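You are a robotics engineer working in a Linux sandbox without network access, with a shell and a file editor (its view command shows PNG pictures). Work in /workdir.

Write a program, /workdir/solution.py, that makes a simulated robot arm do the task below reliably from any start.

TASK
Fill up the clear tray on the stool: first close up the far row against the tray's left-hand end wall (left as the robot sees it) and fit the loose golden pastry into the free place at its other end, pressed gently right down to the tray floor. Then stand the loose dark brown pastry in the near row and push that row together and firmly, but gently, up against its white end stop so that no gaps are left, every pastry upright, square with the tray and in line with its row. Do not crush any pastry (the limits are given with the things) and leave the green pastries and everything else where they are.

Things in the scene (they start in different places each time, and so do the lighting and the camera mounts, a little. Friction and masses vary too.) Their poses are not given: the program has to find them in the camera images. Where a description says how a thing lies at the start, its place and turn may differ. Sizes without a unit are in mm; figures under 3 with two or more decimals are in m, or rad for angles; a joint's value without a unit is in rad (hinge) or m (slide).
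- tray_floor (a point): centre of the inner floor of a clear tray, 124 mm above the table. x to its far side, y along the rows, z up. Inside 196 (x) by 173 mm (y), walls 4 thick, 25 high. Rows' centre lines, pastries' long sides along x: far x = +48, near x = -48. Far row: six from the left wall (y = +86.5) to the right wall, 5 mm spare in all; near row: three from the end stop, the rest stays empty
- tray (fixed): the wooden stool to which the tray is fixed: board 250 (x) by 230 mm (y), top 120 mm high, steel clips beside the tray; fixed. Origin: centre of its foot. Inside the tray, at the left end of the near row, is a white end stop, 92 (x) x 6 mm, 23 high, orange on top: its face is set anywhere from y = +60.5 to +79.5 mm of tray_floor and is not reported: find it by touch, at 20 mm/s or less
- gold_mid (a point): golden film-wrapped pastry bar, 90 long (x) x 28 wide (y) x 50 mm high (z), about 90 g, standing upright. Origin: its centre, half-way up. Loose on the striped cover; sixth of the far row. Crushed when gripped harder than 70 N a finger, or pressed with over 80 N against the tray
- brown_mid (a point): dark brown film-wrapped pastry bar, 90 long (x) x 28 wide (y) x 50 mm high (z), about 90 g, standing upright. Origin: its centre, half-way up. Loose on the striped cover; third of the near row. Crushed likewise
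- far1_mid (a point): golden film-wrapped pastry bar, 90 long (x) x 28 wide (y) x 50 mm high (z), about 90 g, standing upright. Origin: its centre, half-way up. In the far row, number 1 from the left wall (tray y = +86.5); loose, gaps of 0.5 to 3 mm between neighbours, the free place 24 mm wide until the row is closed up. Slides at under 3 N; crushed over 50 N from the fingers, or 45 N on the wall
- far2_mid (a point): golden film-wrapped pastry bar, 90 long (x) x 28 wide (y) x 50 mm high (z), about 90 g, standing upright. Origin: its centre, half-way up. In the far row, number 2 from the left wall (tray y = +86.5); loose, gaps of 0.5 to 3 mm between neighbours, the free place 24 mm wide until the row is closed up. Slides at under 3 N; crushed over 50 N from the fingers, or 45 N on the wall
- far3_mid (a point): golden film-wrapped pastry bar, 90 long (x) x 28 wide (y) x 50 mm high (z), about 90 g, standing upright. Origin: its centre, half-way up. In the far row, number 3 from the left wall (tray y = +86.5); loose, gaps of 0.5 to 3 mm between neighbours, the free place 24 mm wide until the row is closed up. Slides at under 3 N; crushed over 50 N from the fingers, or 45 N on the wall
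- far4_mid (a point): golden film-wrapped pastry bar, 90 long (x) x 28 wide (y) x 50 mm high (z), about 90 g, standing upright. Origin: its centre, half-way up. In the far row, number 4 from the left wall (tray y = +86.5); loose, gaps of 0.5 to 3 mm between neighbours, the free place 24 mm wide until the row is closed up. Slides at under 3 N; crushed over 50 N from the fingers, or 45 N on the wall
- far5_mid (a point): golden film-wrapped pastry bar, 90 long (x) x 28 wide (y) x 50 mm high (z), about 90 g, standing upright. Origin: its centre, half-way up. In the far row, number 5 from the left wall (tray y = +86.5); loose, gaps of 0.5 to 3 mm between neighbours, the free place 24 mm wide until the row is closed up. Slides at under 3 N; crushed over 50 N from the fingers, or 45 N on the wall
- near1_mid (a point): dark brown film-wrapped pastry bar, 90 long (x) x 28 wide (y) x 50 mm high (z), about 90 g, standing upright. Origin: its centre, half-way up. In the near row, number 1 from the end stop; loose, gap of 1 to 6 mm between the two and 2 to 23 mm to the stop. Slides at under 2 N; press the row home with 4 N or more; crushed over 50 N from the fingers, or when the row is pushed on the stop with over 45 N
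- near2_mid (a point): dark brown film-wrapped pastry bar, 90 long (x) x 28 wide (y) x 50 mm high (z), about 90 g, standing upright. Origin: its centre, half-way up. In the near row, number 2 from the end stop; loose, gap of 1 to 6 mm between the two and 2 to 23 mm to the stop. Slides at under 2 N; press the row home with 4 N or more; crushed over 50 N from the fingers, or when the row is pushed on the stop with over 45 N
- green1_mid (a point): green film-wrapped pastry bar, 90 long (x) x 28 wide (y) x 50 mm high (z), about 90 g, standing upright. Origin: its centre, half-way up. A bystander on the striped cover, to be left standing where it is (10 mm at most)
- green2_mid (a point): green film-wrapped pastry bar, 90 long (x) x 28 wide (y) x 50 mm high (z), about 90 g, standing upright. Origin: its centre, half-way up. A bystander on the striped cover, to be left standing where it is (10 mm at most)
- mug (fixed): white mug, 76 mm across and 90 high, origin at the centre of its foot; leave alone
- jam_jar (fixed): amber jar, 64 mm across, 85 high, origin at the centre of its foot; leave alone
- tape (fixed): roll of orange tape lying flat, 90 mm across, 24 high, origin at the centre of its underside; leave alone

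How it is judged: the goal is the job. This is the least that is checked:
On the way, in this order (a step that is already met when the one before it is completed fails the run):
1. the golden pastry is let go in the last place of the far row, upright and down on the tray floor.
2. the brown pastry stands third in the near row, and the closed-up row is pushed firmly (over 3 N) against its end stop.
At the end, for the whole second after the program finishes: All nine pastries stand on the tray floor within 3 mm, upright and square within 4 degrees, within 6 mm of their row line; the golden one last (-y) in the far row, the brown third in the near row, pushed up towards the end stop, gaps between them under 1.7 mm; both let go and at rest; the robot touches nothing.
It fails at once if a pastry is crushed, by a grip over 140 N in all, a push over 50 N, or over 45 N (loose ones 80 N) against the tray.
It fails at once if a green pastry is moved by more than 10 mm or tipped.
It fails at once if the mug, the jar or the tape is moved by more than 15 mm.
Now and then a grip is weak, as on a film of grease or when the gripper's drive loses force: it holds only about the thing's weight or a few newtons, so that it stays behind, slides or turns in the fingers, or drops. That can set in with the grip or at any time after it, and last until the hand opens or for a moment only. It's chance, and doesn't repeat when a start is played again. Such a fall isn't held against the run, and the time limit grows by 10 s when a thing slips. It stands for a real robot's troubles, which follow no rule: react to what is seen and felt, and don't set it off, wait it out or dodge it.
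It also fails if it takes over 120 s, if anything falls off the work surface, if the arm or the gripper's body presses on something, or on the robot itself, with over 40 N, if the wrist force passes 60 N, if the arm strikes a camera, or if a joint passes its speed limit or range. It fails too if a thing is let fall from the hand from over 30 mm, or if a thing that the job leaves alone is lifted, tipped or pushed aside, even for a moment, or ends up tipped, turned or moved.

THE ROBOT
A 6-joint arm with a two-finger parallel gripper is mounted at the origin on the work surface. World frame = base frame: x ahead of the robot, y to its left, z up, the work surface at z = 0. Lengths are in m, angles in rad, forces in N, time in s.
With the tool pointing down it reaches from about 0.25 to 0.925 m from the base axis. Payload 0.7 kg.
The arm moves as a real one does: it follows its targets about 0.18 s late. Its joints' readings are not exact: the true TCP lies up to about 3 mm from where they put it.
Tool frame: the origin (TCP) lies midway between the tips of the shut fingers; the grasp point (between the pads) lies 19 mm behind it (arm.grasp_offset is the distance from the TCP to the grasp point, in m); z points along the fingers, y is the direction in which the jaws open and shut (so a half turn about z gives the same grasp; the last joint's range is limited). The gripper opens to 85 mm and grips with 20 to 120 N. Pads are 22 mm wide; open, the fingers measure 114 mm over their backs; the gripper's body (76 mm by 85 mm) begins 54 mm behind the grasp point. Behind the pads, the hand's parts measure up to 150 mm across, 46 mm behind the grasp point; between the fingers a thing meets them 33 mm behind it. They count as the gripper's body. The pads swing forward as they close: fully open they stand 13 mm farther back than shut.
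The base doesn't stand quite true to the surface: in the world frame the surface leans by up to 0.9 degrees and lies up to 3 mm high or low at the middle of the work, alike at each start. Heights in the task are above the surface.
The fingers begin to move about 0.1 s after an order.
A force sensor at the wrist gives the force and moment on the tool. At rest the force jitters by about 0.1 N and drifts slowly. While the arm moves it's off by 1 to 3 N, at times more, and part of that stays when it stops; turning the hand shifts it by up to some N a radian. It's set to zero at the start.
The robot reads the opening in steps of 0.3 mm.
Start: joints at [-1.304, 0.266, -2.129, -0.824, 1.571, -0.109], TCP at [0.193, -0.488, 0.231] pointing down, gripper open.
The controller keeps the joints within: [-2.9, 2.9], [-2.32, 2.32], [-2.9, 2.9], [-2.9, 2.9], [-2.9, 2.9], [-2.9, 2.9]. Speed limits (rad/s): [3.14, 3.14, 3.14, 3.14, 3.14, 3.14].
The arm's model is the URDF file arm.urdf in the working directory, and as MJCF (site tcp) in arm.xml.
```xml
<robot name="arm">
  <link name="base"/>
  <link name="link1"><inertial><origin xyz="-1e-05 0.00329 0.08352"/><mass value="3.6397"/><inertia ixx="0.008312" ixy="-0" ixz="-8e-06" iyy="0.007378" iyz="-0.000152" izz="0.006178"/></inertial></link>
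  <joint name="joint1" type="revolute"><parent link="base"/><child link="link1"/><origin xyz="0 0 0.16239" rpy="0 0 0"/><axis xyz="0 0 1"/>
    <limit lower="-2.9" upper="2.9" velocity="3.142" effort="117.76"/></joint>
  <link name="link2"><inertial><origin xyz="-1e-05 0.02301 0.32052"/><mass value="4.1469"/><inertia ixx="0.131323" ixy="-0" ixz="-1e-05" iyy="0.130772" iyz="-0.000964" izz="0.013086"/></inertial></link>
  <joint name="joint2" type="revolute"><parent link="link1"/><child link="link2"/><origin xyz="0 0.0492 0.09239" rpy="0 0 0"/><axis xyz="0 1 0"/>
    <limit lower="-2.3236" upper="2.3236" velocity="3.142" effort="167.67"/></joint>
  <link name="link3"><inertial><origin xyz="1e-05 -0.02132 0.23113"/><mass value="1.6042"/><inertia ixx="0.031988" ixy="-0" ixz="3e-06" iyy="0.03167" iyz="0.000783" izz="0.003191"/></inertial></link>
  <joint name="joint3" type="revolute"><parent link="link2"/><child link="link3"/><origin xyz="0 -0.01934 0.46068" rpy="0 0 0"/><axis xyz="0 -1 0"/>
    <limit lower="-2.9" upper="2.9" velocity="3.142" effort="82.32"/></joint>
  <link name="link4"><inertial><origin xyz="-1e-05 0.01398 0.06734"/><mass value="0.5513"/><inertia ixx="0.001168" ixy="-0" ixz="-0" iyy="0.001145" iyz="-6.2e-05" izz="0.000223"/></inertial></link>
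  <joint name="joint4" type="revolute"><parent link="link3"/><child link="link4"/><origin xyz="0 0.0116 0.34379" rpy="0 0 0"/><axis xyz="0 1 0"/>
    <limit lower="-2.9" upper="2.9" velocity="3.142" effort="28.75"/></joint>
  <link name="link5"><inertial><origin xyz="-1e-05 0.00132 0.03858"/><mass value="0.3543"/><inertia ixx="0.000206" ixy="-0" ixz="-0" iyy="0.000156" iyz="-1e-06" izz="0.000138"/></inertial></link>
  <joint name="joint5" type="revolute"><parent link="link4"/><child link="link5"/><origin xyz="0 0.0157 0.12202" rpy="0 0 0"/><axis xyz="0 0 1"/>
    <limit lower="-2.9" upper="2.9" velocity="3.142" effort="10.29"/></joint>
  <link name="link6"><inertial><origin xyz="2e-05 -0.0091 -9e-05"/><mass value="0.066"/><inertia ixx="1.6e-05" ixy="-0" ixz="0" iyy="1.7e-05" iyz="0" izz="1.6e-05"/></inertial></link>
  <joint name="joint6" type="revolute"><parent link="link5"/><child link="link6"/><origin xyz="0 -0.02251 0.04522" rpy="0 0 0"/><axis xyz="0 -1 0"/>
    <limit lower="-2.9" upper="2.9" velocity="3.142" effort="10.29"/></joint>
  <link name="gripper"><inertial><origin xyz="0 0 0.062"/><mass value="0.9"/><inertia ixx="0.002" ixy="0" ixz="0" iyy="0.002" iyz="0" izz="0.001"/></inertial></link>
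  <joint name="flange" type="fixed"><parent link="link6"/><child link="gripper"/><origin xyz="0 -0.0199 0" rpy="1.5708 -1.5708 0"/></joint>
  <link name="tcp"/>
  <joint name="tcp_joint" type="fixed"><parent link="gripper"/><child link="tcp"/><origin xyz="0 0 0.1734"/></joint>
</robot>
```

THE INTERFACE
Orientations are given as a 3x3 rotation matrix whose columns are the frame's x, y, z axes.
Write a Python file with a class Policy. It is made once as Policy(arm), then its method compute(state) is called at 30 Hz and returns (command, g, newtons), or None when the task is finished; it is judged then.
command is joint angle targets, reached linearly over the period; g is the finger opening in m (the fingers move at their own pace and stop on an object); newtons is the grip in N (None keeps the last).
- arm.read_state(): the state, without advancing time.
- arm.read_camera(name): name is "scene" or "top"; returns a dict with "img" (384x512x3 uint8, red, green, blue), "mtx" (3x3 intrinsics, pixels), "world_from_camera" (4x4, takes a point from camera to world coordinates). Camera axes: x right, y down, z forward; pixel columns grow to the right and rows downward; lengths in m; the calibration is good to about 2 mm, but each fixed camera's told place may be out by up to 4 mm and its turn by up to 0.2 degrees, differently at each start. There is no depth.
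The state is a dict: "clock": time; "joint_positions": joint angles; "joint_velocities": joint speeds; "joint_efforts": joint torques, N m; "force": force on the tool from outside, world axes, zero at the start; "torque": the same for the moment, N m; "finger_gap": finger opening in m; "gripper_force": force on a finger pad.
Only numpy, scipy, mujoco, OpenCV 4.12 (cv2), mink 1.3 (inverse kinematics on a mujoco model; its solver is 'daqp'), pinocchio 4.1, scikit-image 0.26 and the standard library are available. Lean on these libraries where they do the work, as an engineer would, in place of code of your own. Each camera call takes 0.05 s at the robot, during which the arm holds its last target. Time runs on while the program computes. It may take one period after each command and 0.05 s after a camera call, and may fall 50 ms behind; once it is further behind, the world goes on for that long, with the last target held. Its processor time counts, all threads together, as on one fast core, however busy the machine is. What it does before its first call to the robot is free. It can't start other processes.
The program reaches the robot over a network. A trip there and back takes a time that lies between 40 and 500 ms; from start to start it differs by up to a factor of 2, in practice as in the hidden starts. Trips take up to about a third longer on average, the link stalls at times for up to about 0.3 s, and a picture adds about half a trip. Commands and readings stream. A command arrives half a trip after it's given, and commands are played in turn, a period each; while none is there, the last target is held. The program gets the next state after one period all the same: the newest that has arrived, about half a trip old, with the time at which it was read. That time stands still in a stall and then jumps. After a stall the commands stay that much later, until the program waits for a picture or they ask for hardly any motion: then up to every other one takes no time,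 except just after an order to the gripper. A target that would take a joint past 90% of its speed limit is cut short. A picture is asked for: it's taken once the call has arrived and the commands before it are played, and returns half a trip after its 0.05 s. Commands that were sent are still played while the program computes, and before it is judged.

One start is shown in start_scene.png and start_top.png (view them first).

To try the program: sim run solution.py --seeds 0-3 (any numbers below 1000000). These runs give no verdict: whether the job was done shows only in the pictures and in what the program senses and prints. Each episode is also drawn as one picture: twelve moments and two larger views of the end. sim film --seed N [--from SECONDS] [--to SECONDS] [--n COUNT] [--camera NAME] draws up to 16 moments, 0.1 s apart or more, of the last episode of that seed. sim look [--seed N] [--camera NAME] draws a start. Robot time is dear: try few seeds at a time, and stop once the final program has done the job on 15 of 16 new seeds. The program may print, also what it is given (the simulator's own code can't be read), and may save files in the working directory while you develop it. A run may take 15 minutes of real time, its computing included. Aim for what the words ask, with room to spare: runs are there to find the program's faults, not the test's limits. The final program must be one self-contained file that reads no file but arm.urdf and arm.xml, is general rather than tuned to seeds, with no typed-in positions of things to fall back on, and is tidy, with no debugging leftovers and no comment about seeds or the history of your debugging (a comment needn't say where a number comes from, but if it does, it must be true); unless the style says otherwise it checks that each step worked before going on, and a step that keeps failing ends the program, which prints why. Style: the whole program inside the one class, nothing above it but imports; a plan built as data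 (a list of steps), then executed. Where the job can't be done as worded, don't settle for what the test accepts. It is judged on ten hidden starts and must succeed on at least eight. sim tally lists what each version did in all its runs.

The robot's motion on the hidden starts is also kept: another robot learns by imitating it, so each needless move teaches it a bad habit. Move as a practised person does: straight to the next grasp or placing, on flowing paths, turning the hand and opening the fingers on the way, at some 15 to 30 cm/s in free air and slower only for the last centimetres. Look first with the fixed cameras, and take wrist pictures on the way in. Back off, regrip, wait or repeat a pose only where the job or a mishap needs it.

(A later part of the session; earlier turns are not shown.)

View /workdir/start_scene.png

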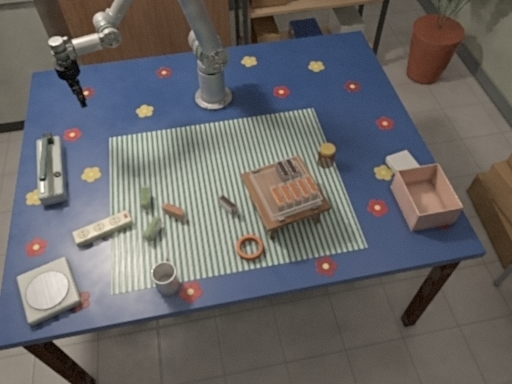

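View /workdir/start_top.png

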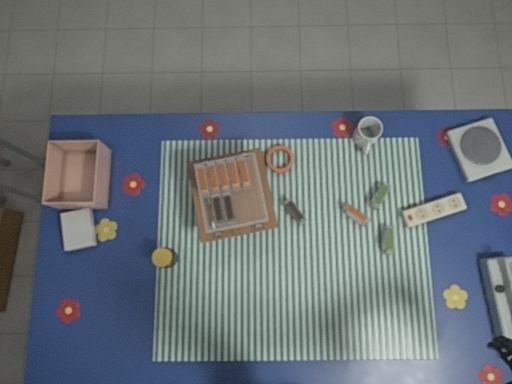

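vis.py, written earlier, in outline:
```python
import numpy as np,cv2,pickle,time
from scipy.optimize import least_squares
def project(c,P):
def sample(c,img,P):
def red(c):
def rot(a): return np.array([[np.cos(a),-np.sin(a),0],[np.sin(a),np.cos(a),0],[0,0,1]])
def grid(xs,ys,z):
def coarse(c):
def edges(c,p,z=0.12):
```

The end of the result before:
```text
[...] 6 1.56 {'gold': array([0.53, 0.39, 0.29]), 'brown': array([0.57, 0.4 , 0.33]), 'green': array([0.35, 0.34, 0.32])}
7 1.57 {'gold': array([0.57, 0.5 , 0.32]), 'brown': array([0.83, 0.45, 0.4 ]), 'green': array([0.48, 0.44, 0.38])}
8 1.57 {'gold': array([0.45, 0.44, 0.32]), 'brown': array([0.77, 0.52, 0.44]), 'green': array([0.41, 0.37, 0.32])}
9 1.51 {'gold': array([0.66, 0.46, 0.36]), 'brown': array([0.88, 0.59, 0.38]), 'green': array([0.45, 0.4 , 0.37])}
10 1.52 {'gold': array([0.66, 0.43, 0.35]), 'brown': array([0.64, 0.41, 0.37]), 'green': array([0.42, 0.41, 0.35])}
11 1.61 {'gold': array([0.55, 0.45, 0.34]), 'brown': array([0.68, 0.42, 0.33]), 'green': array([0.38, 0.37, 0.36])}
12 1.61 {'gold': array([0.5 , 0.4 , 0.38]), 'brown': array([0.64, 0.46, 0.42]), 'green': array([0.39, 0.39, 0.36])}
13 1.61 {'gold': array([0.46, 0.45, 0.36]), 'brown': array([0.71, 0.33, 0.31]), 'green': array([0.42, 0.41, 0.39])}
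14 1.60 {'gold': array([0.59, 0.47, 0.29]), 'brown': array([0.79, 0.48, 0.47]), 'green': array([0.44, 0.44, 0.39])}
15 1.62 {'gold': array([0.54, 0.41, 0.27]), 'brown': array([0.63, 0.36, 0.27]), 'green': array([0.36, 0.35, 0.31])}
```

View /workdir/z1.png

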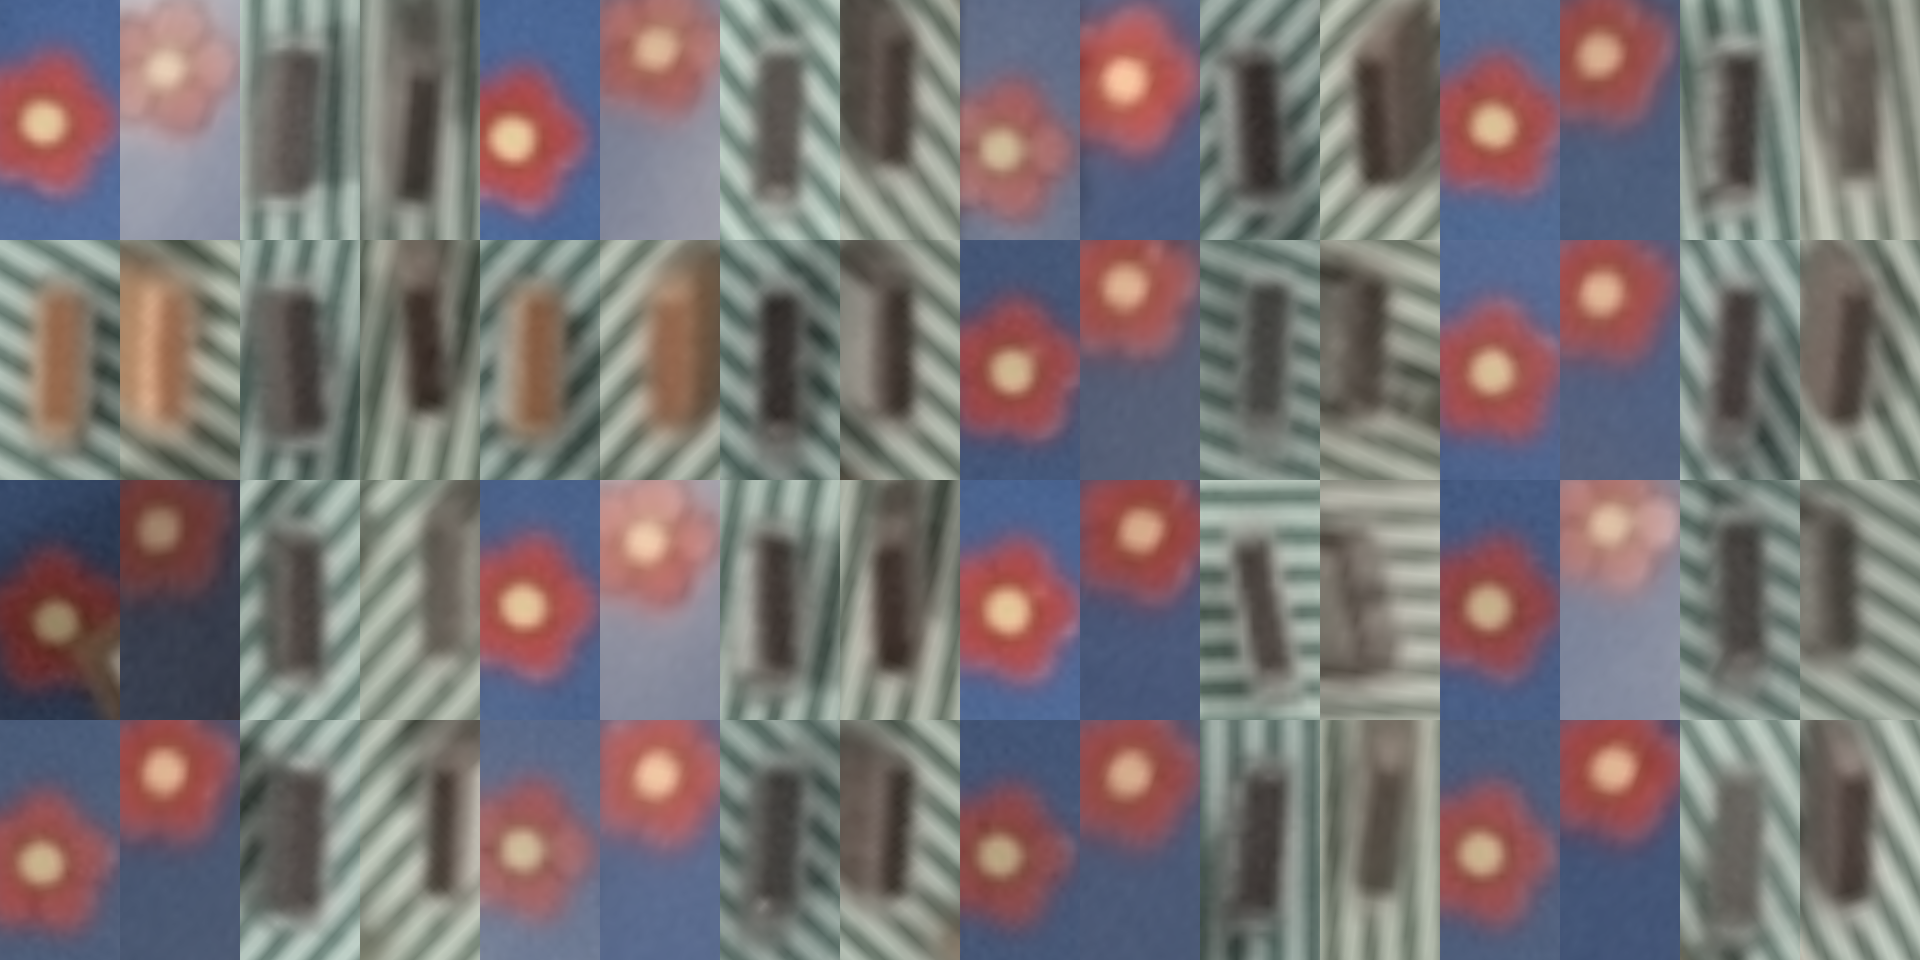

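```bash
cd /workdir; cat > vis2.py <<'E'
from vis import *
from scipy.optimize import minimize
from skimage.measure import label,regionprops
R=.002
def blobs(c,tray,dbg=None):
    xs=np.arange(0.15,0.95,R);ys=np.arange(-0.6,0.6,R)
    G=grid(xs,ys,0.045)
    o=cv2.GaussianBlur(sample(c,c['img'].astype('f4'),G),(0,0),1.2)+4
    lum=cv2.GaussianBlur(o[...,1],(0,0),3)
    r=(o[...,0]-o[...,1])/lum;y=(o[...,1]-o[...,2])/lum
    cover=label(cv2.morphologyEx(((r<0)&(y>-.03)).astype('u1'),cv2.MORPH_OPEN,np.ones((5,5))))
    cover=cover==np.bincount(cover[cover>0]).argmax()
    hull=cv2.fillConvexPoly(np.zeros(r.shape,'u1'),cv2.convexHull(cv2.findNonZero(cover.astype('u1'))),1)
    def flat(f):
        f=np.where(cover,f,np.median(f[cover]))
        return f
    r0=np.median(r[cover]);y0=np.median(y[cover]);r=r-r0;y=y-y0
    l=(G-[*tray[:2],0])
    T=c['world_from_camera'][:3,3];l=(T+(G-T)*(T[2]-.12)/(T[2]-.045)-[*tray[:2],0])@rot(tray[2])
    free=(np.maximum(abs(l[...,0])-.125,abs(l[...,1])-.115)>.006)&(cv2.dilate(hull,np.ones((15,15)))>0)
    dark=np.log(cv2.blur(o[...,1],(41,41))/o[...,1])
    masks=dict(gold=(r>.3)&(y>.05),brown=(r>.09)&(y<.06)&(dark>.0)&(cv2.dilate(r,np.ones((7,7)))<.4),green=(y>.13)&(r<.06))
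    out={}
    for n,m in masks.items():
        out[n]=[]
        for p in regionprops(label(cv2.morphologyEx((m&free).astype('u1'),cv2.MORPH_OPEN,np.ones((3,3))))):
            if p.area*R*R<3e-4:continue
            out[n].append((xs[0]+p.centroid[0]*R,ys[0]+p.centroid[1]*R,p.orientation,p.axis_major_length*R*.866,p.axis_minor_length*R*.866,p.solidity,r[tuple(p.coords.T)].mean(),dark[tuple(p.coords.T)].mean()))
    if dbg is not None: dbg.append(np.stack([masks[k]&free for k in('brown','green','gold')],-1)*200+free[...,None]*50)
    return out
if __name__=='__main__':
  np.set_printoptions(precision=3,suppress=True,linewidth=150)
  dbg=[]
  for i in range(16):
    d=pickle.load(open(f'data/g{i}.pkl','rb'))
    p=fit(d['top'],coarse(d['top']))[0];t=time.process_time()
    o=blobs(d['top'],p,dbg);print(i,'%.2f'%(time.process_time()-t))
    for n in o:
      for b in o[n]:print('   ',n,np.array(b))
  cv2.imwrite('z1.png',cv2.resize(np.vstack([np.hstack(dbg[i:i+4]) for i in range(0,16,4)]).astype('u1'),None,fx=.7,fy=.7))
E
python vis2.py
```

View /workdir/z1.png

```text
0 0.09
    gold [ 0.515 -0.103 -0.559  0.063  0.019  0.95   0.403  0.161]
    gold [ 0.808 -0.025 -0.976  0.096  0.086  0.537  0.396  0.07 ]
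    brown [ 0.455 -0.222 -0.124  0.071  0.028  0.951  0.14   0.285]
    green [ 0.335 -0.157 -0.162  0.065  0.02   0.931 -0.036  0.079]
    green [ 0.606 -0.254  0.052  0.066  0.02   0.945 -0.036  0.087]
1 0.06
    gold [ 0.576 -0.28   0.845  0.06   0.016  0.962  0.373  0.15 ]
    gold [ 0.742 -0.023 -0.526  0.097  0.086  0.549  0.388  0.147]
    brown [ 0.49  -0.069 -0.73   0.072  0.021  0.918  0.132  0.415]
    brown [ 0.738 -0.236  0.868  0.051  0.037  0.958  0.096  0.276]
    green [ 0.443 -0.138 -0.057  0.063  0.02   0.959 -0.028  0.099]
    green [ 0.55  -0.203  0.058  0.066  0.02   0.937 -0.034  0.077]
2 0.06
    gold [ 0.649 -0.124 -0.44   0.063  0.02   0.945  0.413  0.166]
    gold [ 0.795 -0.017 -0.674  0.094  0.091  0.551  0.392  0.099]
    brown [ 0.545 -0.1    0.769  0.075  0.023  0.891  0.15   0.483]
    brown [ 0.797 -0.212  0.214  0.053  0.036  0.911  0.095  0.307]
    green [ 0.523 -0.278 -0.257  0.067  0.02   0.929 -0.034  0.092]
    green [ 0.648 -0.262  0.19   0.066  0.021  0.936 -0.033  0.079]
3 0.07
    gold [ 0.583 -0.19   0.691  0.059  0.02   0.959  0.388  0.152]
    gold [ 0.765 -0.016  1.521  0.095  0.073  0.492  0.4    0.194]
    brown [ 0.499 -0.306 -0.209  0.077  0.022  0.885  0.137  0.407]
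    brown [ 0.781 -0.264 -1.362  0.043  0.033  0.879  0.092  0.249]
    green [ 0.574 -0.109  0.277  0.063  0.019  0.923 -0.026  0.137]
    green [ 0.613 -0.278  0.077  0.064  0.019  0.954 -0.03   0.105]
4 0.06
    gold [ 0.592 -0.05  -1.084  0.063  0.019  0.936  0.401  0.148]
    gold [ 0.749 -0.014  0.115  0.094  0.091  0.542  0.384  0.181]
    brown [ 0.49  -0.292  0.291  0.074  0.029  0.929  0.154  0.325]
    brown [ 0.792 -0.208 -0.105  0.055  0.049  0.972  0.112  0.215]
    green [ 0.477 -0.231  0.313  0.065  0.021  0.939 -0.039  0.085]
    green [ 0.613 -0.157 -0.301  0.066  0.022  0.949 -0.04   0.067]
5 0.07
    gold [ 0.573 -0.069  0.673  0.063  0.019  0.947  0.398  0.173]
    gold [ 0.689  0.486  0.819  0.029  0.028  0.913  0.583 -0.277]
    gold [ 0.767 -0.033 -0.743  0.095  0.09   0.587  0.415  0.173]
    gold [ 0.87  -0.189 -0.305  0.029  0.028  0.967  0.657 -0.011]
    gold [ 0.872  0.244  0.154  0.027  0.025  0.807  0.459 -0.269]
    brown [ 0.604 -0.162 -0.89   0.077  0.021  0.945  0.143  0.471]
    brown [ 0.804 -0.585 -0.073  0.085  0.032  0.927  0.108  0.244]
    brown [ 0.896 -0.121  0.739  0.045  0.032  0.787  0.092  0.287]
    brown [ 0.942 -0.131 -1.571  0.088  0.016  0.67   0.102  0.064]
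    green [ 0.44  -0.103  0.117  0.064  0.021  0.942 -0.035  0.091]
    green [ 0.482 -0.253 -0.047  0.066  0.022  0.969 -0.041  0.085]
6 0.06
    gold [ 0.661 -0.11  -0.753  0.057  0.016  0.967  0.36   0.186]
    gold [ 0.806 -0.041 -0.428  0.096  0.087  0.491  0.372  0.018]
    brown [ 0.545 -0.257 -1.272  0.068  0.014  0.872  0.102  0.397]
    brown [ 0.774 -0.201  1.371  0.058  0.04   0.952  0.108  0.173]
    green [ 0.438 -0.249  0.11   0.06   0.016  0.935 -0.033  0.136]
    green [ 0.495 -0.093  0.583  0.06   0.017  0.936 -0.028  0.075]
7 0.06
    gold [ 0.548 -0.101  0.748  0.062  0.02   0.964  0.409  0.172]
    gold [0.774 0.035 1.532 0.094 0.068 0.42  0.365 0.204]
    gold [ 0.872 -0.197  0.217  0.029  0.015  0.791  0.568 -0.093]
    brown [ 0.679 -0.176 -0.594  0.076  0.022  0.926  0.144  0.392]
    brown [ 0.85   0.239 -1.443  0.065  0.029  0.888  0.238  0.125]
    green [ 0.488 -0.253  0.039  0.066  0.021  0.947 -0.048  0.127]
    green [ 0.521 -0.028  0.259  0.065  0.023  0.946 -0.038 -0.04 ]
8 0.07
    gold [ 0.564 -0.246  1.022  0.061  0.017  0.943  0.388  0.184]
    gold [ 0.781 -0.034  0.102  0.096  0.089  0.521  0.371  0.111]
    brown [ 0.541 -0.161  0.719  0.071  0.024  0.921  0.143  0.421]
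    brown [ 0.78  -0.199 -0.175  0.023  0.016  0.83   0.092  0.243]
    green [ 0.466 -0.119  0.103  0.064  0.022  0.932 -0.048  0.031]
    green [ 0.652 -0.301 -0.445  0.067  0.021  0.928 -0.041  0.064]
9 0.06
    gold [ 0.473 -0.392  0.362  0.06   0.023  0.946  0.377  0.036]
    gold [ 0.803 -0.005 -0.732  0.095  0.089  0.543  0.401  0.084]
    brown [ 0.496  0.408 -0.11   0.044  0.014  0.793  0.156  0.77 ]
    brown [ 0.632 -0.123  0.191  0.074  0.023  0.901  0.146  0.417]
    brown [ 0.806 -0.239  0.944  0.033  0.019  0.833  0.092  0.244]
    green [ 0.47  -0.107 -0.193  0.067  0.022  0.928 -0.038  0.073]
    green [ 0.554 -0.326  0.349  0.064  0.03   0.957 -0.027 -0.005]
10 0.06
    gold [ 0.555 -0.224 -0.194  0.061  0.019  0.946  0.404  0.138]
    gold [ 0.786 -0.052  1.33   0.097  0.078  0.493  0.391  0.104]
    brown [ 0.42  -0.133 -1.396  0.074  0.021  0.941  0.135  0.366]
    brown [ 0.75  -0.203 -1.32   0.043  0.029  0.835  0.092  0.297]
    green [ 0.503 -0.3   -0.141  0.064  0.02   0.941 -0.031  0.022]
    green [ 0.58  -0.116 -0.036  0.065  0.024  0.964 -0.05   0.067]
11 0.06
    gold [ 0.574 -0.175 -0.576  0.06   0.016  0.941  0.377  0.204]
    gold [ 0.753 -0.044 -0.54   0.097  0.087  0.567  0.4    0.164]
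    brown [ 0.463 -0.264 -1.027  0.075  0.019  0.919  0.124  0.412]
    brown [ 0.742 -0.23   1.044  0.039  0.024  0.831  0.091  0.369]
    green [ 0.456 -0.102 -0.253  0.063  0.019  0.935 -0.028  0.05 ]
    green [ 0.566 -0.277 -0.19   0.066  0.02   0.941 -0.033  0.093]
12 0.07
    gold [ 0.464 -0.195 -0.54   0.059  0.018  0.944  0.375  0.15 ]
    gold [ 0.808 -0.032 -1.47   0.096  0.087  0.515  0.393  0.108]
    brown [ 0.555 -0.084  0.649  0.07   0.028  0.938  0.141  0.357]
    brown [ 0.751 -0.132 -0.043  0.026  0.014  0.918  0.106  0.068]
    brown [ 0.779 -0.172 -1.153  0.051  0.032  0.751  0.092  0.296]
    green [ 0.426 -0.097  0.16   0.064  0.022  0.931 -0.046  0.048]
    green [ 0.62  -0.237  0.365  0.063  0.019  0.924 -0.032  0.078]
13 0.06
    gold [ 0.385 -0.308  0.639  0.059  0.015  0.929  0.362  0.169]
    gold [ 0.807 -0.032 -0.928  0.095  0.089  0.48   0.372  0.072]
    brown [ 0.502 -0.302 -0.97   0.072  0.021  0.942  0.121  0.374]
    green [ 0.508 -0.127 -0.009  0.062  0.019  0.98  -0.033  0.086]
    green [ 0.629 -0.112  0.159  0.064  0.019  0.938 -0.035  0.077]
14 0.06
    gold [ 0.51  -0.242 -0.747  0.062  0.019  0.962  0.402  0.179]
    gold [ 0.76  -0.027 -0.274  0.099  0.084  0.445  0.352  0.219]
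    brown [ 0.533 -0.102 -0.123  0.072  0.025  0.956  0.139  0.403]
    brown [ 0.729 -0.205 -0.35   0.052  0.046  0.902  0.094  0.332]
    brown [ 0.841 -0.186  1.568  0.057  0.013  0.99   0.194  0.137]
    green [ 0.448 -0.323 -0.141  0.066  0.021  0.933 -0.047  0.105]
    green [ 0.62  -0.307  0.086  0.065  0.021  0.944 -0.048  0.085]
15 0.06
    gold [ 0.445 -0.274  0.365  0.053  0.011  0.894  0.329  0.129]
    gold [ 0.767  0.042 -1.449  0.097  0.079  0.348  0.341  0.183]
    brown [ 0.554 -0.022 -0.565  0.069  0.019  0.881  0.113  0.307]
    brown [ 0.751  0.017 -0.229  0.041  0.013  0.639  0.181  0.201]
    brown [ 0.778  0.05  -1.182  0.052  0.014  0.535  0.175  0.261]
    brown [ 0.802 -0.191 -0.714  0.056  0.054  0.972  0.11   0.236]
    green [ 0.642 -0.136 -0.096  0.057  0.012  0.918 -0.019  0.037]
```

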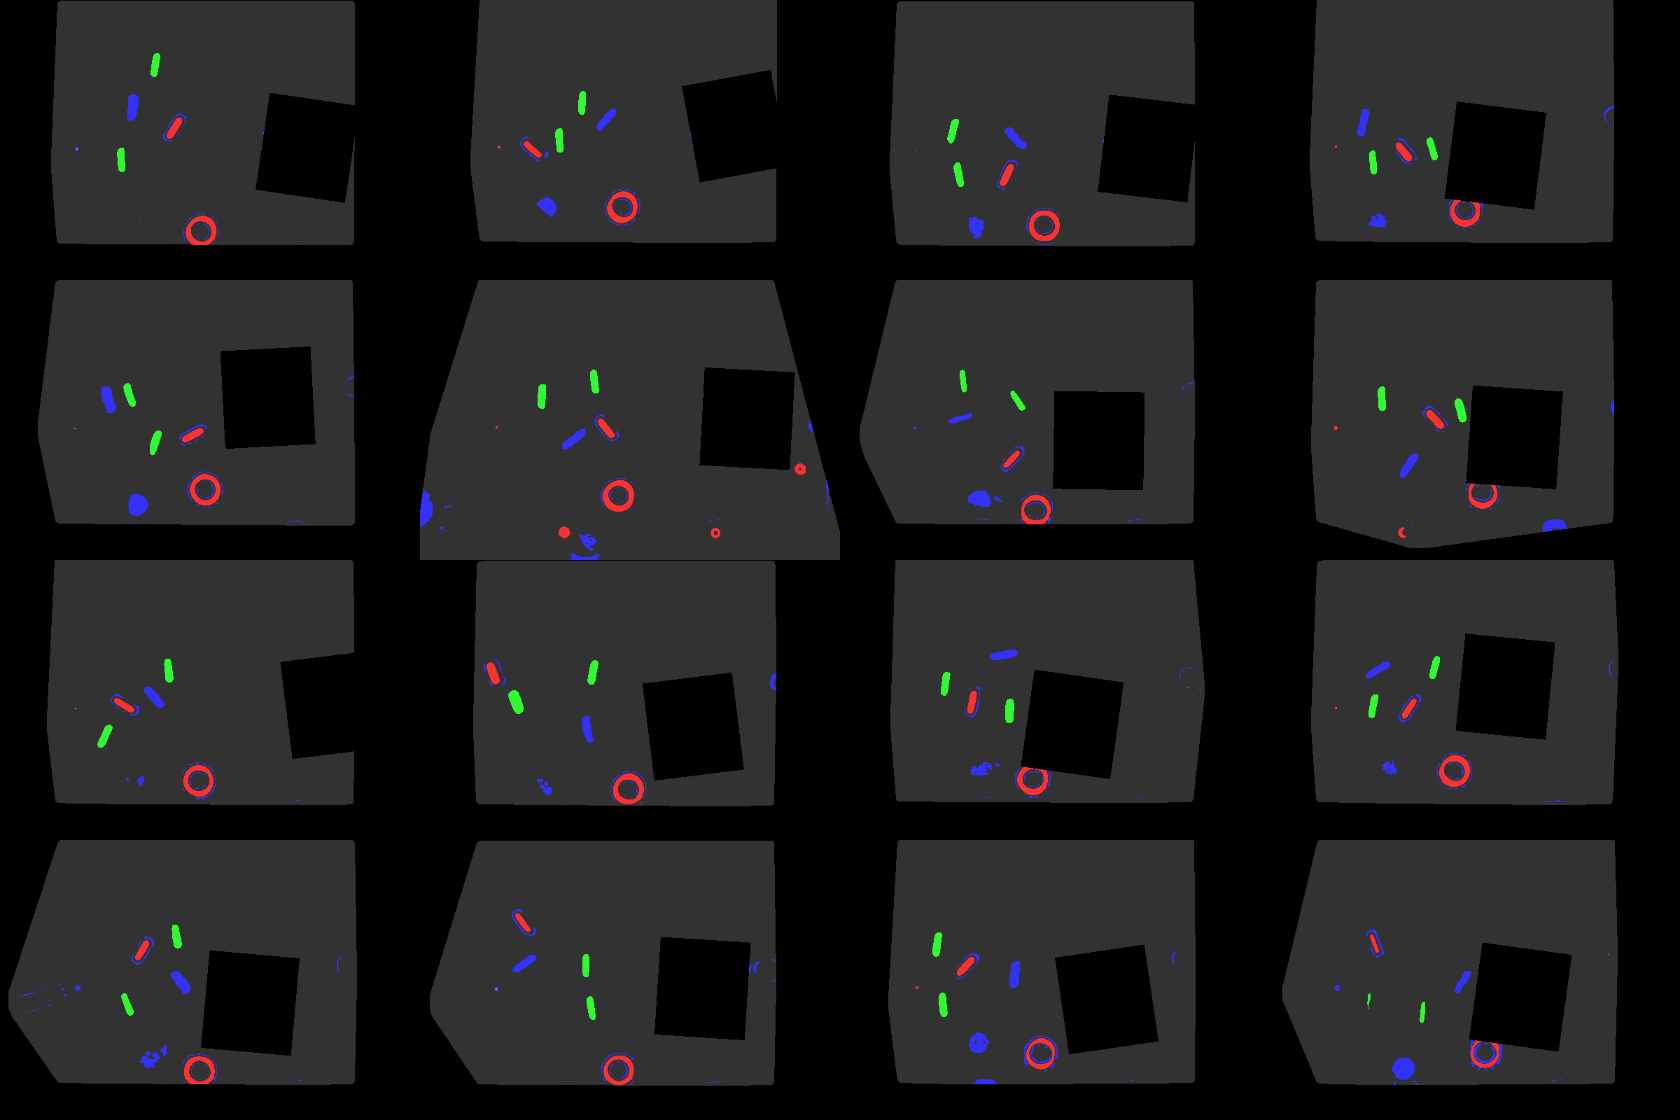

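```bash
cd /workdir; cat > exp_base.py <<'E'
import numpy as np, pickle, mujoco, mink, os, sys
class Base:
    DT=1/30
    def __init__(s, arm):
        s.arm=arm
        s.m=mujoco.MjModel.from_xml_path('arm.xml'); s.cfg=mink.Configuration(s.m); s.fkc=mink.Configuration(s.m)
        s.task=mink.FrameTask('tcp','site',1.0,0.3)
        s.gen=None; s.log=[]; s.tag=''; s.g=0.085; s.N=45; s.pics=[]
    def fk(s,q):
        s.fkc.update(q); T=s.fkc.get_transform_frame_to_world('tcp','site'); R=T.rotation().as_matrix()
        return np.r_[T.translation(),np.arctan2(R[1,0],R[0,0])]
    def ik(s,p):
        c,n=np.cos(p[3]),np.sin(p[3]); R=np.array([[c,n,0],[n,-c,0],[0,0,-1]])
        s.task.set_target(mink.SE3.from_rotation_and_translation(mink.SO3.from_matrix(R),p[:3]))
        for _ in range(3): s.cfg.integrate_inplace(mink.solve_ik(s.cfg,[s.task],1.,'daqp',1e-8),1.)
        return s.cfg.q
    def compute(s,st):
        s.st=st; s.pos=s.fk(st['joint_positions']); s.f=st['force']
        if s.gen is None:
            s.cfg.update(st['joint_positions']); s.cmd=s.pos.copy(); s.gen=s.run()
        try: next(s.gen)
        except StopIteration:
            pickle.dump((s.log,s.pics),open('log.pkl','wb')); return None
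        s.log.append(dict(st,tag=s.tag,cmd=s.cmd.copy(),pos=s.pos,g=s.g))
        return s.ik(s.cmd),s.g,s.N
    def move(s,p,v=0.2,tmin=0.3):
        p=np.array(p,float);a=s.cmd.copy();T=max(tmin,1.5*np.linalg.norm((p-a)[:3])/v,abs(p[3]-a[3])*1.2);n=int(T*30)+1
        for i in range(1,n+1):
            u=i/n;s.cmd=a+(p-a)*(3*u*u-2*u**3);yield
    def wait(s,t):
        for i in range(int(t*30)):yield
    def guard(s,d,dist,v,F):
        d=np.r_[d,0];f0=s.f.copy()
        for i in range(int(dist/v*30)):
            s.cmd=s.cmd+d*v/30;yield
            if -(s.f-f0)@d[:3]>F: return True
        return False
    def snap(s):
        s.pics.append({n:s.arm.read_camera(n) for n in('top','scene')})
E
cat > exp1_body.py <<'E'
class Policy(Base):
    def run(s):
        print(s.cmd); s.g=0
        yaw=s.cmd[3]
        for i,(x,y,z) in enumerate([(0.33,-0.32,0),(0.70,-0.35,0),(0.72,0.02,0),(0.33,0.15,0)]):
            s.tag='go%d'%i
            yield from s.move([x,y,0.13,yaw]); yield from s.move([x,y,z+0.012,yaw]); yield from s.wait(.6)
            s.tag='touch%d'%i
            yield from s.guard([0,0,-1],0.024,0.004,4); s.tag='hold%d'%i; yield from s.wait(1)
            s.tag='up'
            yield from s.move([x,y,0.13,yaw])
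E
cat exp_base.py exp1_body.py > exp1.py; sim run exp1.py --seeds 0
cat > plot.py <<'E'
import pickle,numpy as np,sys
np.set_printoptions(precision=2,suppress=True,linewidth=200)
L,_=pickle.load(open(sys.argv[1],'rb'));step=int(sys.argv[2])
for i,l in enumerate(L):
    if i%step==0 and any(l['tag'].startswith(t) for t in sys.argv[3:]):
        print(i,'%.2f'%l['clock'],l['tag'],l['cmd']*[1e3,1e3,1e3,57.3],(l['pos']-l['cmd'])*[1e3,1e3,1e3,57.3],l['force'],l['torque']*10,'%.1f %.1f'%(l['finger_gap']*1e3,l['gripper_force']))
E
python plot.py log.pkl 3 go0 touch0 hold0; python plot.py log.pkl 14 hold; python -c "import matplotlib"
```

```text
seed 0: ran (42.5 s)
  peaks (forces smoothed over 0.04 s; joint_speed as a share of its limit): {'wrist_N': 43.46, 'joint_speed': 0.36}
  printed:
    [ 0.19259489 -0.48806193  0.2308013  -1.19498238]
seed 0 drawn, picture: /workdir/pics/film_17_0.png
1 run
0 0.00 go0 [ 192.73 -487.89  230.7   -68.47] [-0.14 -0.17  0.1   0.  ] [0. 0. 0.] [-0. -0.  0.] 85.3 0.0
3 0.00 go0 [ 194.75 -485.43  229.22  -68.47] [-2.15 -2.63  1.58  0.  ] [0. 0. 0.] [-0. -0.  0.] 85.3 0.0
6 0.11 go0 [ 198.92 -480.32  226.16  -68.47] [-6.32 -7.73  4.64 -0.  ] [-0.07  0.15  0.  ] [ 0.05  0.03 -0.03] 85.3 0.0
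9 0.20 go0 [ 204.99 -472.91  221.71  -68.47] [-12.38 -15.13   9.07   0.  ] [-0.22 -0.08 -0.24] [0.   0.07 0.01] 85.3 0.0
12 0.27 go0 [ 212.65 -463.53  216.09  -68.47] [-20.05 -24.52  14.71  -0.  ] [-0.02 -0.15 -0.07] [ 0.01 -0.06  0.04] 79.8 0.0
15 0.38 go0 [ 221.64 -452.54  209.5   -68.47] [-28.29 -35.92  21.77  -0.14] [-0.55 -0.39  0.89] [-0.36  0.24 -0.04] 65.0 0.0
18 0.47 go0 [ 231.66 -440.29  202.15  -68.47] [-35.23 -43.89  26.51  -0.17] [-0.01 -0.39 -0.43] [-0.01  0.16 -0.  ] 50.4 0.0
21 0.59 go0 [ 242.43 -427.11  194.24  -68.47] [-39.76 -49.    29.93  -0.12] [-0.9   0.16 -0.56] [-0.1   0.21 -0.08] 32.2 0.0
24 0.68 go0 [ 253.68 -413.35  185.99  -68.47] [-44.36 -54.8   34.02  -0.08] [-1.06  0.09  0.25] [-0.06  0.21  0.04] 17.4 0.0
27 0.81 go0 [ 265.11 -399.36  177.6   -68.47] [-44.88 -55.53  34.18  -0.03] [-0.71 -0.4  -0.04] [-0.05  0.16 -0.03] 0.3 0.0
30 0.91 go0 [ 276.45 -385.49  169.28  -68.47] [-46.38 -57.38  34.92  -0.  ] [-0.17 -0.41 -0.53] [-0.07  0.07 -0.03] 0.0 0.0
33 0.97 go0 [ 287.42 -372.08  161.24  -68.47] [-50.61 -62.51  37.93   0.01] [-0.68 -0.12 -0.33] [ 0.02  0.02 -0.01] 0.0 0.0
36 1.06 go0 [ 297.72 -359.48  153.68  -68.47] [-52.21 -64.62  39.21   0.01] [-0.36  0.31 -0.04] [-0.02  0.12  0.06] 0.0 0.0
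39 1.20 go0 [ 307.08 -348.03  146.81  -68.47] [-45.89 -56.93  34.61   0.01] [ 0.49  0.65 -0.39] [ 0.1   0.02 -0.02] 0.0 0.0
42 1.31 go0 [ 315.22 -338.08  140.84  -68.47] [-41.83 -51.93  31.6    0.02] [-1.02  0.41 -0.24] [ 0.04  0.04 -0.03] 0.0 0.0
45 1.38 go0 [ 321.85 -329.97  135.98  -68.47] [-40.17 -49.87  30.38   0.03] [ 0.22  0.9  -0.1 ] [ 0.18 -0.01  0.03] 0.0 0.0
48 1.48 go0 [ 326.68 -324.06  132.43  -68.47] [-35.29 -43.81  26.76   0.04] [-0.11  0.22 -0.07] [ 0.06  0.08 -0.09] 0.0 0.0
51 1.60 go0 [ 329.45 -320.67  130.4   -68.47] [-25.89 -32.14  19.8    0.05] [ 0.03  0.87 -0.18] [ 0.17 -0.    0.01] 0.0 0.0
54 1.68 go0 [ 330.   -320.    129.53  -68.47] [-19.96 -24.77  15.82   0.06] [-0.24  0.04 -0.13] [ 0.16 -0.04 -0.  ] 0.0 0.0
57 1.78 go0 [ 330.   -320.    123.    -68.47] [-11.94 -14.83  16.19   0.06] [-0.88  0.47 -0.41] [ 0.21 -0.06  0.04] 0.0 0.0
60 1.87 go0 [ 330.   -320.    110.32  -68.47] [-7.11 -8.8  25.07  0.05] [ 0.32  0.27 -0.18] [ 0.19 -0.07 -0.  ] 0.0 0.0
63 1.99 go0 [ 330.   -320.     93.43  -68.47] [-2.34 -2.78 38.21  0.05] [ 0.29  0.64 -0.26] [ 0.24 -0.1  -0.01] 0.0 0.0
66 2.11 go0 [ 330.   -320.     74.28  -68.47] [-0.43 -0.88 55.39  0.03] [-0.19  0.26  0.01] [0.14 0.06 0.04] 0.0 0.0
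69 2.21 go0 [ 330.   -320.     54.8   -68.47] [ 0.16 -0.76 70.73 -0.  ] [-0.89  0.24  0.61] [0.16 0.12 0.01] 0.0 0.0
72 2.27 go0 [ 330.   -320.     36.94  -68.47] [ 0.35 -0.85 83.74 -0.02] [-0.3   0.21  0.9 ] [0.14 0.17 0.06] 0.0 0.0
75 2.41 go0 [ 330.   -320.     22.64  -68.47] [ 0.5  -0.99 78.95 -0.03] [0.32 0.06 0.03] [0.1  0.09 0.03] 0.0 0.0
78 2.49 go0 [ 330.   -320.     13.85  -68.47] [ 0.51 -1.   73.12 -0.04] [-0.59 -0.08 -0.35] [0.07 0.09 0.01] 0.0 0.0
81 2.61 go0 [ 330.   -320.     12.    -68.47] [ 0.4  -0.88 52.79 -0.04] [-0.02 -0.17 -0.33] [ 0.04 -0.02  0.06] 0.0 0.0
84 2.67 go0 [ 330.   -320.     12.    -68.47] [ 0.31 -0.75 41.8  -0.04] [-0.14  0.16 -0.35] [-0.03  0.07  0.02] 0.0 0.0
87 2.80 go0 [ 330.   -320.     12.    -68.47] [-0.09 -0.26 19.51 -0.04] [ 0.46 -0.03 -1.03] [-0.    0.    0.01] 0.0 0.0
90 2.88 go0 [ 330.   -320.     12.    -68.47] [-0.55  0.32 10.21 -0.04] [ 0.13 -0.21 -0.7 ] [0.05 0.01 0.04] 0.0 0.0
93 3.00 go0 [ 330.   -320.     12.    -68.47] [-1.16  1.08  1.69 -0.04] [-0.2  -0.39 -0.47] [ 0.09  0.04 -0.01] 0.0 0.0
96 3.09 go0 [ 330.   -320.     12.    -68.47] [-1.04  0.94  0.38 -0.04] [ 0.2   0.47 -0.23] [ 0.04 -0.02 -0.02] 0.0 0.0
99 3.15 touch0 [ 330.   -320.     11.87  -68.47] [-0.91  0.77  0.45 -0.04] [ 0.26  0.03 -0.51] [ 0.05 -0.02  0.02] 0.0 0.0
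102 3.30 touch0 [ 330.   -320.     11.47  -68.47] [-0.78  0.61  0.86 -0.04] [ 0.16  0.07 -0.18] [ 0.07 -0.    0.03] 0.0 0.0
105 3.37 touch0 [ 330.   -320.     11.07  -68.47] [-0.72  0.72  1.16 -0.02] [-0.05 -0.29  0.02] [-0.02  0.05  0.05] 0.0 0.0
108 3.48 touch0 [ 330.   -320.     10.67  -68.47] [-0.62  0.95  1.38  0.  ] [ 0.08  0.07 -0.01] [0.07 0.04 0.02] 0.0 0.0
111 3.55 touch0 [ 330.   -320.     10.27  -68.47] [-0.61  1.    1.62  0.01] [-0.13  0.21 -0.07] [0.2  0.18 0.  ] 0.0 0.0
114 3.71 touch0 [ 330.   -320.      9.87  -68.47] [-0.15  0.4   1.69  0.01] [-0.13 -0.05 -0.32] [0.05 0.02 0.06] 0.0 0.0
117 3.77 touch0 [ 330.   -320.      9.47  -68.47] [-0.08  0.33  1.86  0.01] [-0.1   0.05 -0.17] [ 0.04  0.09 -0.01] 0.0 0.0
120 3.91 touch0 [ 330.   -320.      9.07  -68.47] [0.01 0.23 1.69 0.01] [ 0.06  0.19 -0.3 ] [0.02 0.1  0.03] 0.0 0.0
123 3.99 touch0 [ 330.   -320.      8.67  -68.47] [0.04 0.18 1.76 0.01] [-0.08  0.36 -0.04] [ 0.07  0.01 -0.09] 0.0 0.0
126 4.09 touch0 [ 330.   -320.      8.27  -68.47] [0.06 0.15 1.76 0.01] [-0.18  0.31 -0.12] [ 0.08  0.09 -0.03] 0.0 0.0
129 4.20 touch0 [ 330.   -320.      7.87  -68.47] [0.08 0.12 1.77 0.01] [-0.12  0.21  0.06] [0.09 0.1  0.06] 0.0 0.0
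132 4.31 touch0 [ 330.   -320.      7.47  -68.47] [0.09 0.11 1.8  0.01] [ 0.05  0.12 -0.39] [ 0.11 -0.   -0.02] 0.0 0.0
135 4.38 touch0 [ 330.   -320.      7.07  -68.47] [0.1  0.11 1.91 0.01] [-0.15  0.04 -0.22] [0.06 0.13 0.01] 0.0 0.0
138 4.50 touch0 [ 330.   -320.      6.67  -68.47] [0.11 0.11 1.85 0.01] [ 0.07  0.11 -0.06] [0.06 0.06 0.  ] 0.0 0.0
141 4.60 touch0 [ 330.   -320.      6.27  -68.47] [0.11 0.11 1.85 0.01] [ 0.05  0.22 -0.11] [0.01 0.06 0.12] 0.0 0.0
144 4.67 touch0 [ 330.   -320.      5.87  -68.47] [0.1  0.1  1.99 0.01] [-0.17 -0.19 -0.3 ] [0.03 0.09 0.05] 0.0 0.0
147 4.81 touch0 [ 330.   -320.      5.47  -68.47] [0.1  0.1  1.82 0.01] [-0.28 -0.11 -0.1 ] [0.05 0.12 0.06] 0.0 0.0
150 4.91 touch0 [ 330.   -320.      5.07  -68.47] [0.11 0.11 1.81 0.01] [ 0.12  0.03 -0.25] [ 0.07  0.16 -0.04] 0.0 0.0
153 4.99 touch0 [ 330.   -320.      4.67  -68.47] [0.1  0.1  1.88 0.01] [ 0.03 -0.11 -0.05] [-0.01  0.12 -0.03] 0.0 0.0
156 5.11 touch0 [ 330.   -320.      4.27  -68.47] [0.11 0.11 1.82 0.01] [-0.33 -0.09  0.05] [0.02 0.11 0.02] 0.0 0.0
159 5.20 touch0 [ 330.   -320.      3.87  -68.47] [0.11 0.1  1.86 0.01] [-0.36 -0.06 -0.28] [0.   0.04 0.03] 0.0 0.0
162 5.30 touch0 [ 330.   -320.      3.47  -68.47] [0.1  0.1  1.84 0.01] [-0.03  0.1  -0.21] [ 0.    0.01 -0.02] 0.0 0.0
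165 5.41 touch0 [ 330.   -320.      3.07  -68.47] [0.1  0.12 1.82 0.01] [-0.23  0.23 -0.1 ] [0.02 0.07 0.  ] 0.0 0.0
168 5.47 touch0 [ 330.   -320.      2.67  -68.47] [0.1  0.09 1.96 0.01] [-0.22 -0.01  0.  ] [0.03 0.05 0.02] 0.0 0.0
171 5.61 touch0 [ 330.   -320.      2.27  -68.47] [0.1  0.11 1.82 0.01] [-0.06  0.15  0.11] [0.02 0.06 0.03] 0.0 0.0
174 5.70 touch0 [ 330.   -320.      1.87  -68.47] [0.12 0.11 1.86 0.01] [-0.31  0.09 -0.08] [ 0.03  0.06 -0.01] 0.0 0.0
177 5.81 touch0 [ 330.   -320.      1.47  -68.47] [0.1  0.1  1.82 0.01] [ 0.01  0.34 -0.15] [ 0.02  0.1  -0.01] 0.0 0.0
180 5.91 touch0 [ 330.   -320.      1.07  -68.47] [0.1  0.11 1.81 0.01] [-0.06  0.12 -0.11] [0.07 0.01 0.03] 0.0 0.0
183 6.01 touch0 [ 330.   -320.      0.67  -68.47] [0.11 0.11 1.82 0.01] [-0.12  0.19  0.01] [0.11 0.06 0.04] 0.0 0.0
186 6.07 touch0 [ 330.   -320.      0.27  -68.47] [0.11 0.1  1.99 0.01] [-0.02  0.18  0.15] [ 0.09  0.08 -0.05] 0.0 0.0
189 6.21 touch0 [ 330.   -320.     -0.13  -68.47] [0.1  0.1  1.82 0.01] [-0.11  0.04 -0.18] [0.1  0.05 0.  ] 0.0 0.0
192 6.31 touch0 [ 330.   -320.     -0.53  -68.47] [0.1  0.1  1.82 0.01] [-0.2   0.07 -0.27] [ 0.09 -0.    0.01] 0.0 0.0
195 6.40 touch0 [ 330.   -320.     -0.93  -68.47] [0.1  0.1  1.85 0.01] [-0.05  0.01 -0.19] [ 0.07 -0.03 -0.02] 0.0 0.0
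198 6.48 touch0 [ 330.   -320.     -1.33  -68.47] [0.11 0.11 1.92 0.01] [-0.12  0.15 -0.05] [0.11 0.   0.08] 0.0 0.0
201 6.59 touch0 [ 330.   -320.     -1.73  -68.47] [0.09 0.11 1.88 0.01] [-0.05  0.22 -0.17] [ 0.   -0.06  0.06] 0.0 0.0
204 6.67 touch0 [ 330.   -320.     -2.13  -68.47] [0.1  0.1  1.99 0.02] [ 0.03  0.03 -0.1 ] [ 0.13 -0.    0.07] 0.0 0.0
207 6.82 touch0 [ 330.   -320.     -2.53  -68.47] [0.11 0.1  1.79 0.02] [ 0.    0.22 -0.2 ] [0.12 0.08 0.04] 0.0 0.0
210 6.90 touch0 [ 330.   -320.     -2.93  -68.47] [0.11 0.11 1.84 0.02] [-0.36  0.06  0.29] [0.08 0.05 0.05] 0.0 0.0
213 7.01 touch0 [ 330.   -320.     -3.33  -68.47] [0.1  0.1  1.82 0.02] [-0.14  0.05  0.09] [0.14 0.03 0.01] 0.0 0.0
216 7.11 touch0 [ 330.   -320.     -3.73  -68.47] [0.1  0.11 1.82 0.02] [-0.36  0.38 -0.1 ] [ 0.08  0.09 -0.02] 0.0 0.0
219 7.20 touch0 [ 330.   -320.     -4.13  -68.47] [0.1  0.11 1.85 0.02] [-0.15  0.4  -0.12] [0.11 0.   0.03] 0.0 0.0
222 7.31 touch0 [ 330.   -320.     -4.53  -68.47] [0.11 0.11 1.82 0.03] [ 0.1   0.19 -0.15] [ 0.09 -0.    0.02] 0.0 0.0
225 7.41 touch0 [ 330.   -320.     -4.93  -68.47] [0.1  0.12 1.81 0.02] [-0.26  0.08  0.03] [ 0.08  0.01 -0.03] 0.0 0.0
228 7.49 touch0 [ 330.   -320.     -5.33  -68.47] [0.11 0.1  1.88 0.02] [-0.02  0.18 -0.01] [ 0.09  0.05 -0.  ] 0.0 0.0
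231 7.59 touch0 [ 330.   -320.     -5.73  -68.47] [0.11 0.1  1.89 0.02] [ 0.08  0.17 -0.13] [0.08 0.02 0.06] 0.0 0.0
234 7.71 touch0 [ 330.   -320.     -6.13  -68.47] [0.11 0.1  1.82 0.02] [-0.01  0.26 -0.07] [ 0.14 -0.07  0.06] 0.0 0.0
237 7.81 touch0 [ 330.   -320.     -6.53  -68.47] [0.1  0.1  1.81 0.02] [ 0.22  0.19 -0.28] [ 0.06 -0.03 -0.04] 0.0 0.0
240 7.89 hold0 [ 330.   -320.     -6.8   -68.47] [0.15 0.06 1.88 0.02] [-1.6   3.1   5.56] [5.98 3.49 0.14] -0.0 2.8
243 7.97 hold0 [ 330.   -320.     -6.8   -68.47] [0.19 0.05 1.84 0.03] [-5.15  7.38 12.66] [14.52  9.81  0.15] 0.0 6.4
246 8.09 hold0 [ 330.   -320.     -6.8   -68.47] [0.21 0.02 1.8  0.03] [-9.49 13.44 22.28] [25.86 18.63  0.05] 0.0 11.1
249 8.19 hold0 [ 330.   -320.     -6.8   -68.47] [ 0.24 -0.    1.77  0.03] [-13.31  18.4   30.58] [35.61 26.17 -0.04] 0.0 15.2
252 8.31 hold0 [ 330.   -320.     -6.8   -68.47] [ 0.24 -0.    1.75  0.03] [-14.39  19.4   33.6 ] [37.78 27.95 -0.  ] 0.0 16.7
255 8.40 hold0 [ 330.   -320.     -6.8   -68.47] [0.24 0.   1.75 0.03] [-14.45  19.45  33.95] [38.2  28.23  0.07] 0.0 17.0
258 8.51 hold0 [ 330.   -320.     -6.8   -68.47] [0.25 0.   1.75 0.03] [-14.52  19.76  34.01] [38.32 28.31 -0.09] 0.0 17.0
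261 8.58 hold0 [ 330.   -320.     -6.8   -68.47] [ 0.24 -0.    1.74  0.03] [-14.53  19.93  34.14] [38.45 28.44 -0.01] 0.0 17.0
264 8.70 hold0 [ 330.   -320.     -6.8   -68.47] [0.25 0.   1.75 0.03] [-14.42  19.76  34.11] [38.37 28.39 -0.04] 0.0 17.0
267 8.80 hold0 [ 330.   -320.     -6.8   -68.47] [0.25 0.   1.74 0.03] [-14.5   19.64  34.24] [38.39 28.4   0.  ] 0.0 17.0
252 8.31 hold0 [ 330.   -320.     -6.8   -68.47] [ 0.24 -0.    1.75  0.03] [-14.39  19.4   33.6 ] [37.78 27.95 -0.  ] 0.0 16.7
266 8.77 hold0 [ 330.   -320.     -6.8   -68.47] [0.24 0.   1.75 0.03] [-14.56  19.72  34.08] [38.4  28.38 -0.02] 0.0 17.0
560 18.56 hold1 [ 700.   -350.     -4.67  -68.47] [0.32 0.34 2.24 0.03] [-8.62  5.48 10.73] [11.1  16.12  0.19] -0.0 5.4
574 19.03 hold1 [ 700.   -350.     -4.67  -68.47] [0.36 0.34 2.18 0.03] [-13.91   8.85  16.6 ] [17.78 26.74  0.17] 0.0 8.4
854 28.37 hold2 [720.    20.    -2.27 -68.47] [0.09 0.32 2.49 0.02] [-5.93  0.56  6.83] [ 1.31 10.83  0.22] -0.0 3.4
868 28.84 hold2 [720.    20.    -2.27 -68.47] [0.24 0.33 2.44 0.02] [-19.15   1.74  20.86] [ 3.05 37.22  0.08] 0.0 10.5
1176 39.11 hold3 [330.   150.    -4.13 -68.47] [0.13 0.24 2.2  0.03] [-17.82  -4.81  29.59] [-9.46 34.66  0.02] 0.0 14.9
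1190 39.55 hold3 [330.   150.    -4.13 -68.47] [0.16 0.25 2.16 0.03] [-20.08  -5.7   37.9 ] [-10.82  39.1   -0.02] 0.0 19.1
Traceback (most recent call last):
  File "<string>", line 1, in <module>
    import matplotlib
ModuleNotFoundError: No module named 'matplotlib'
```

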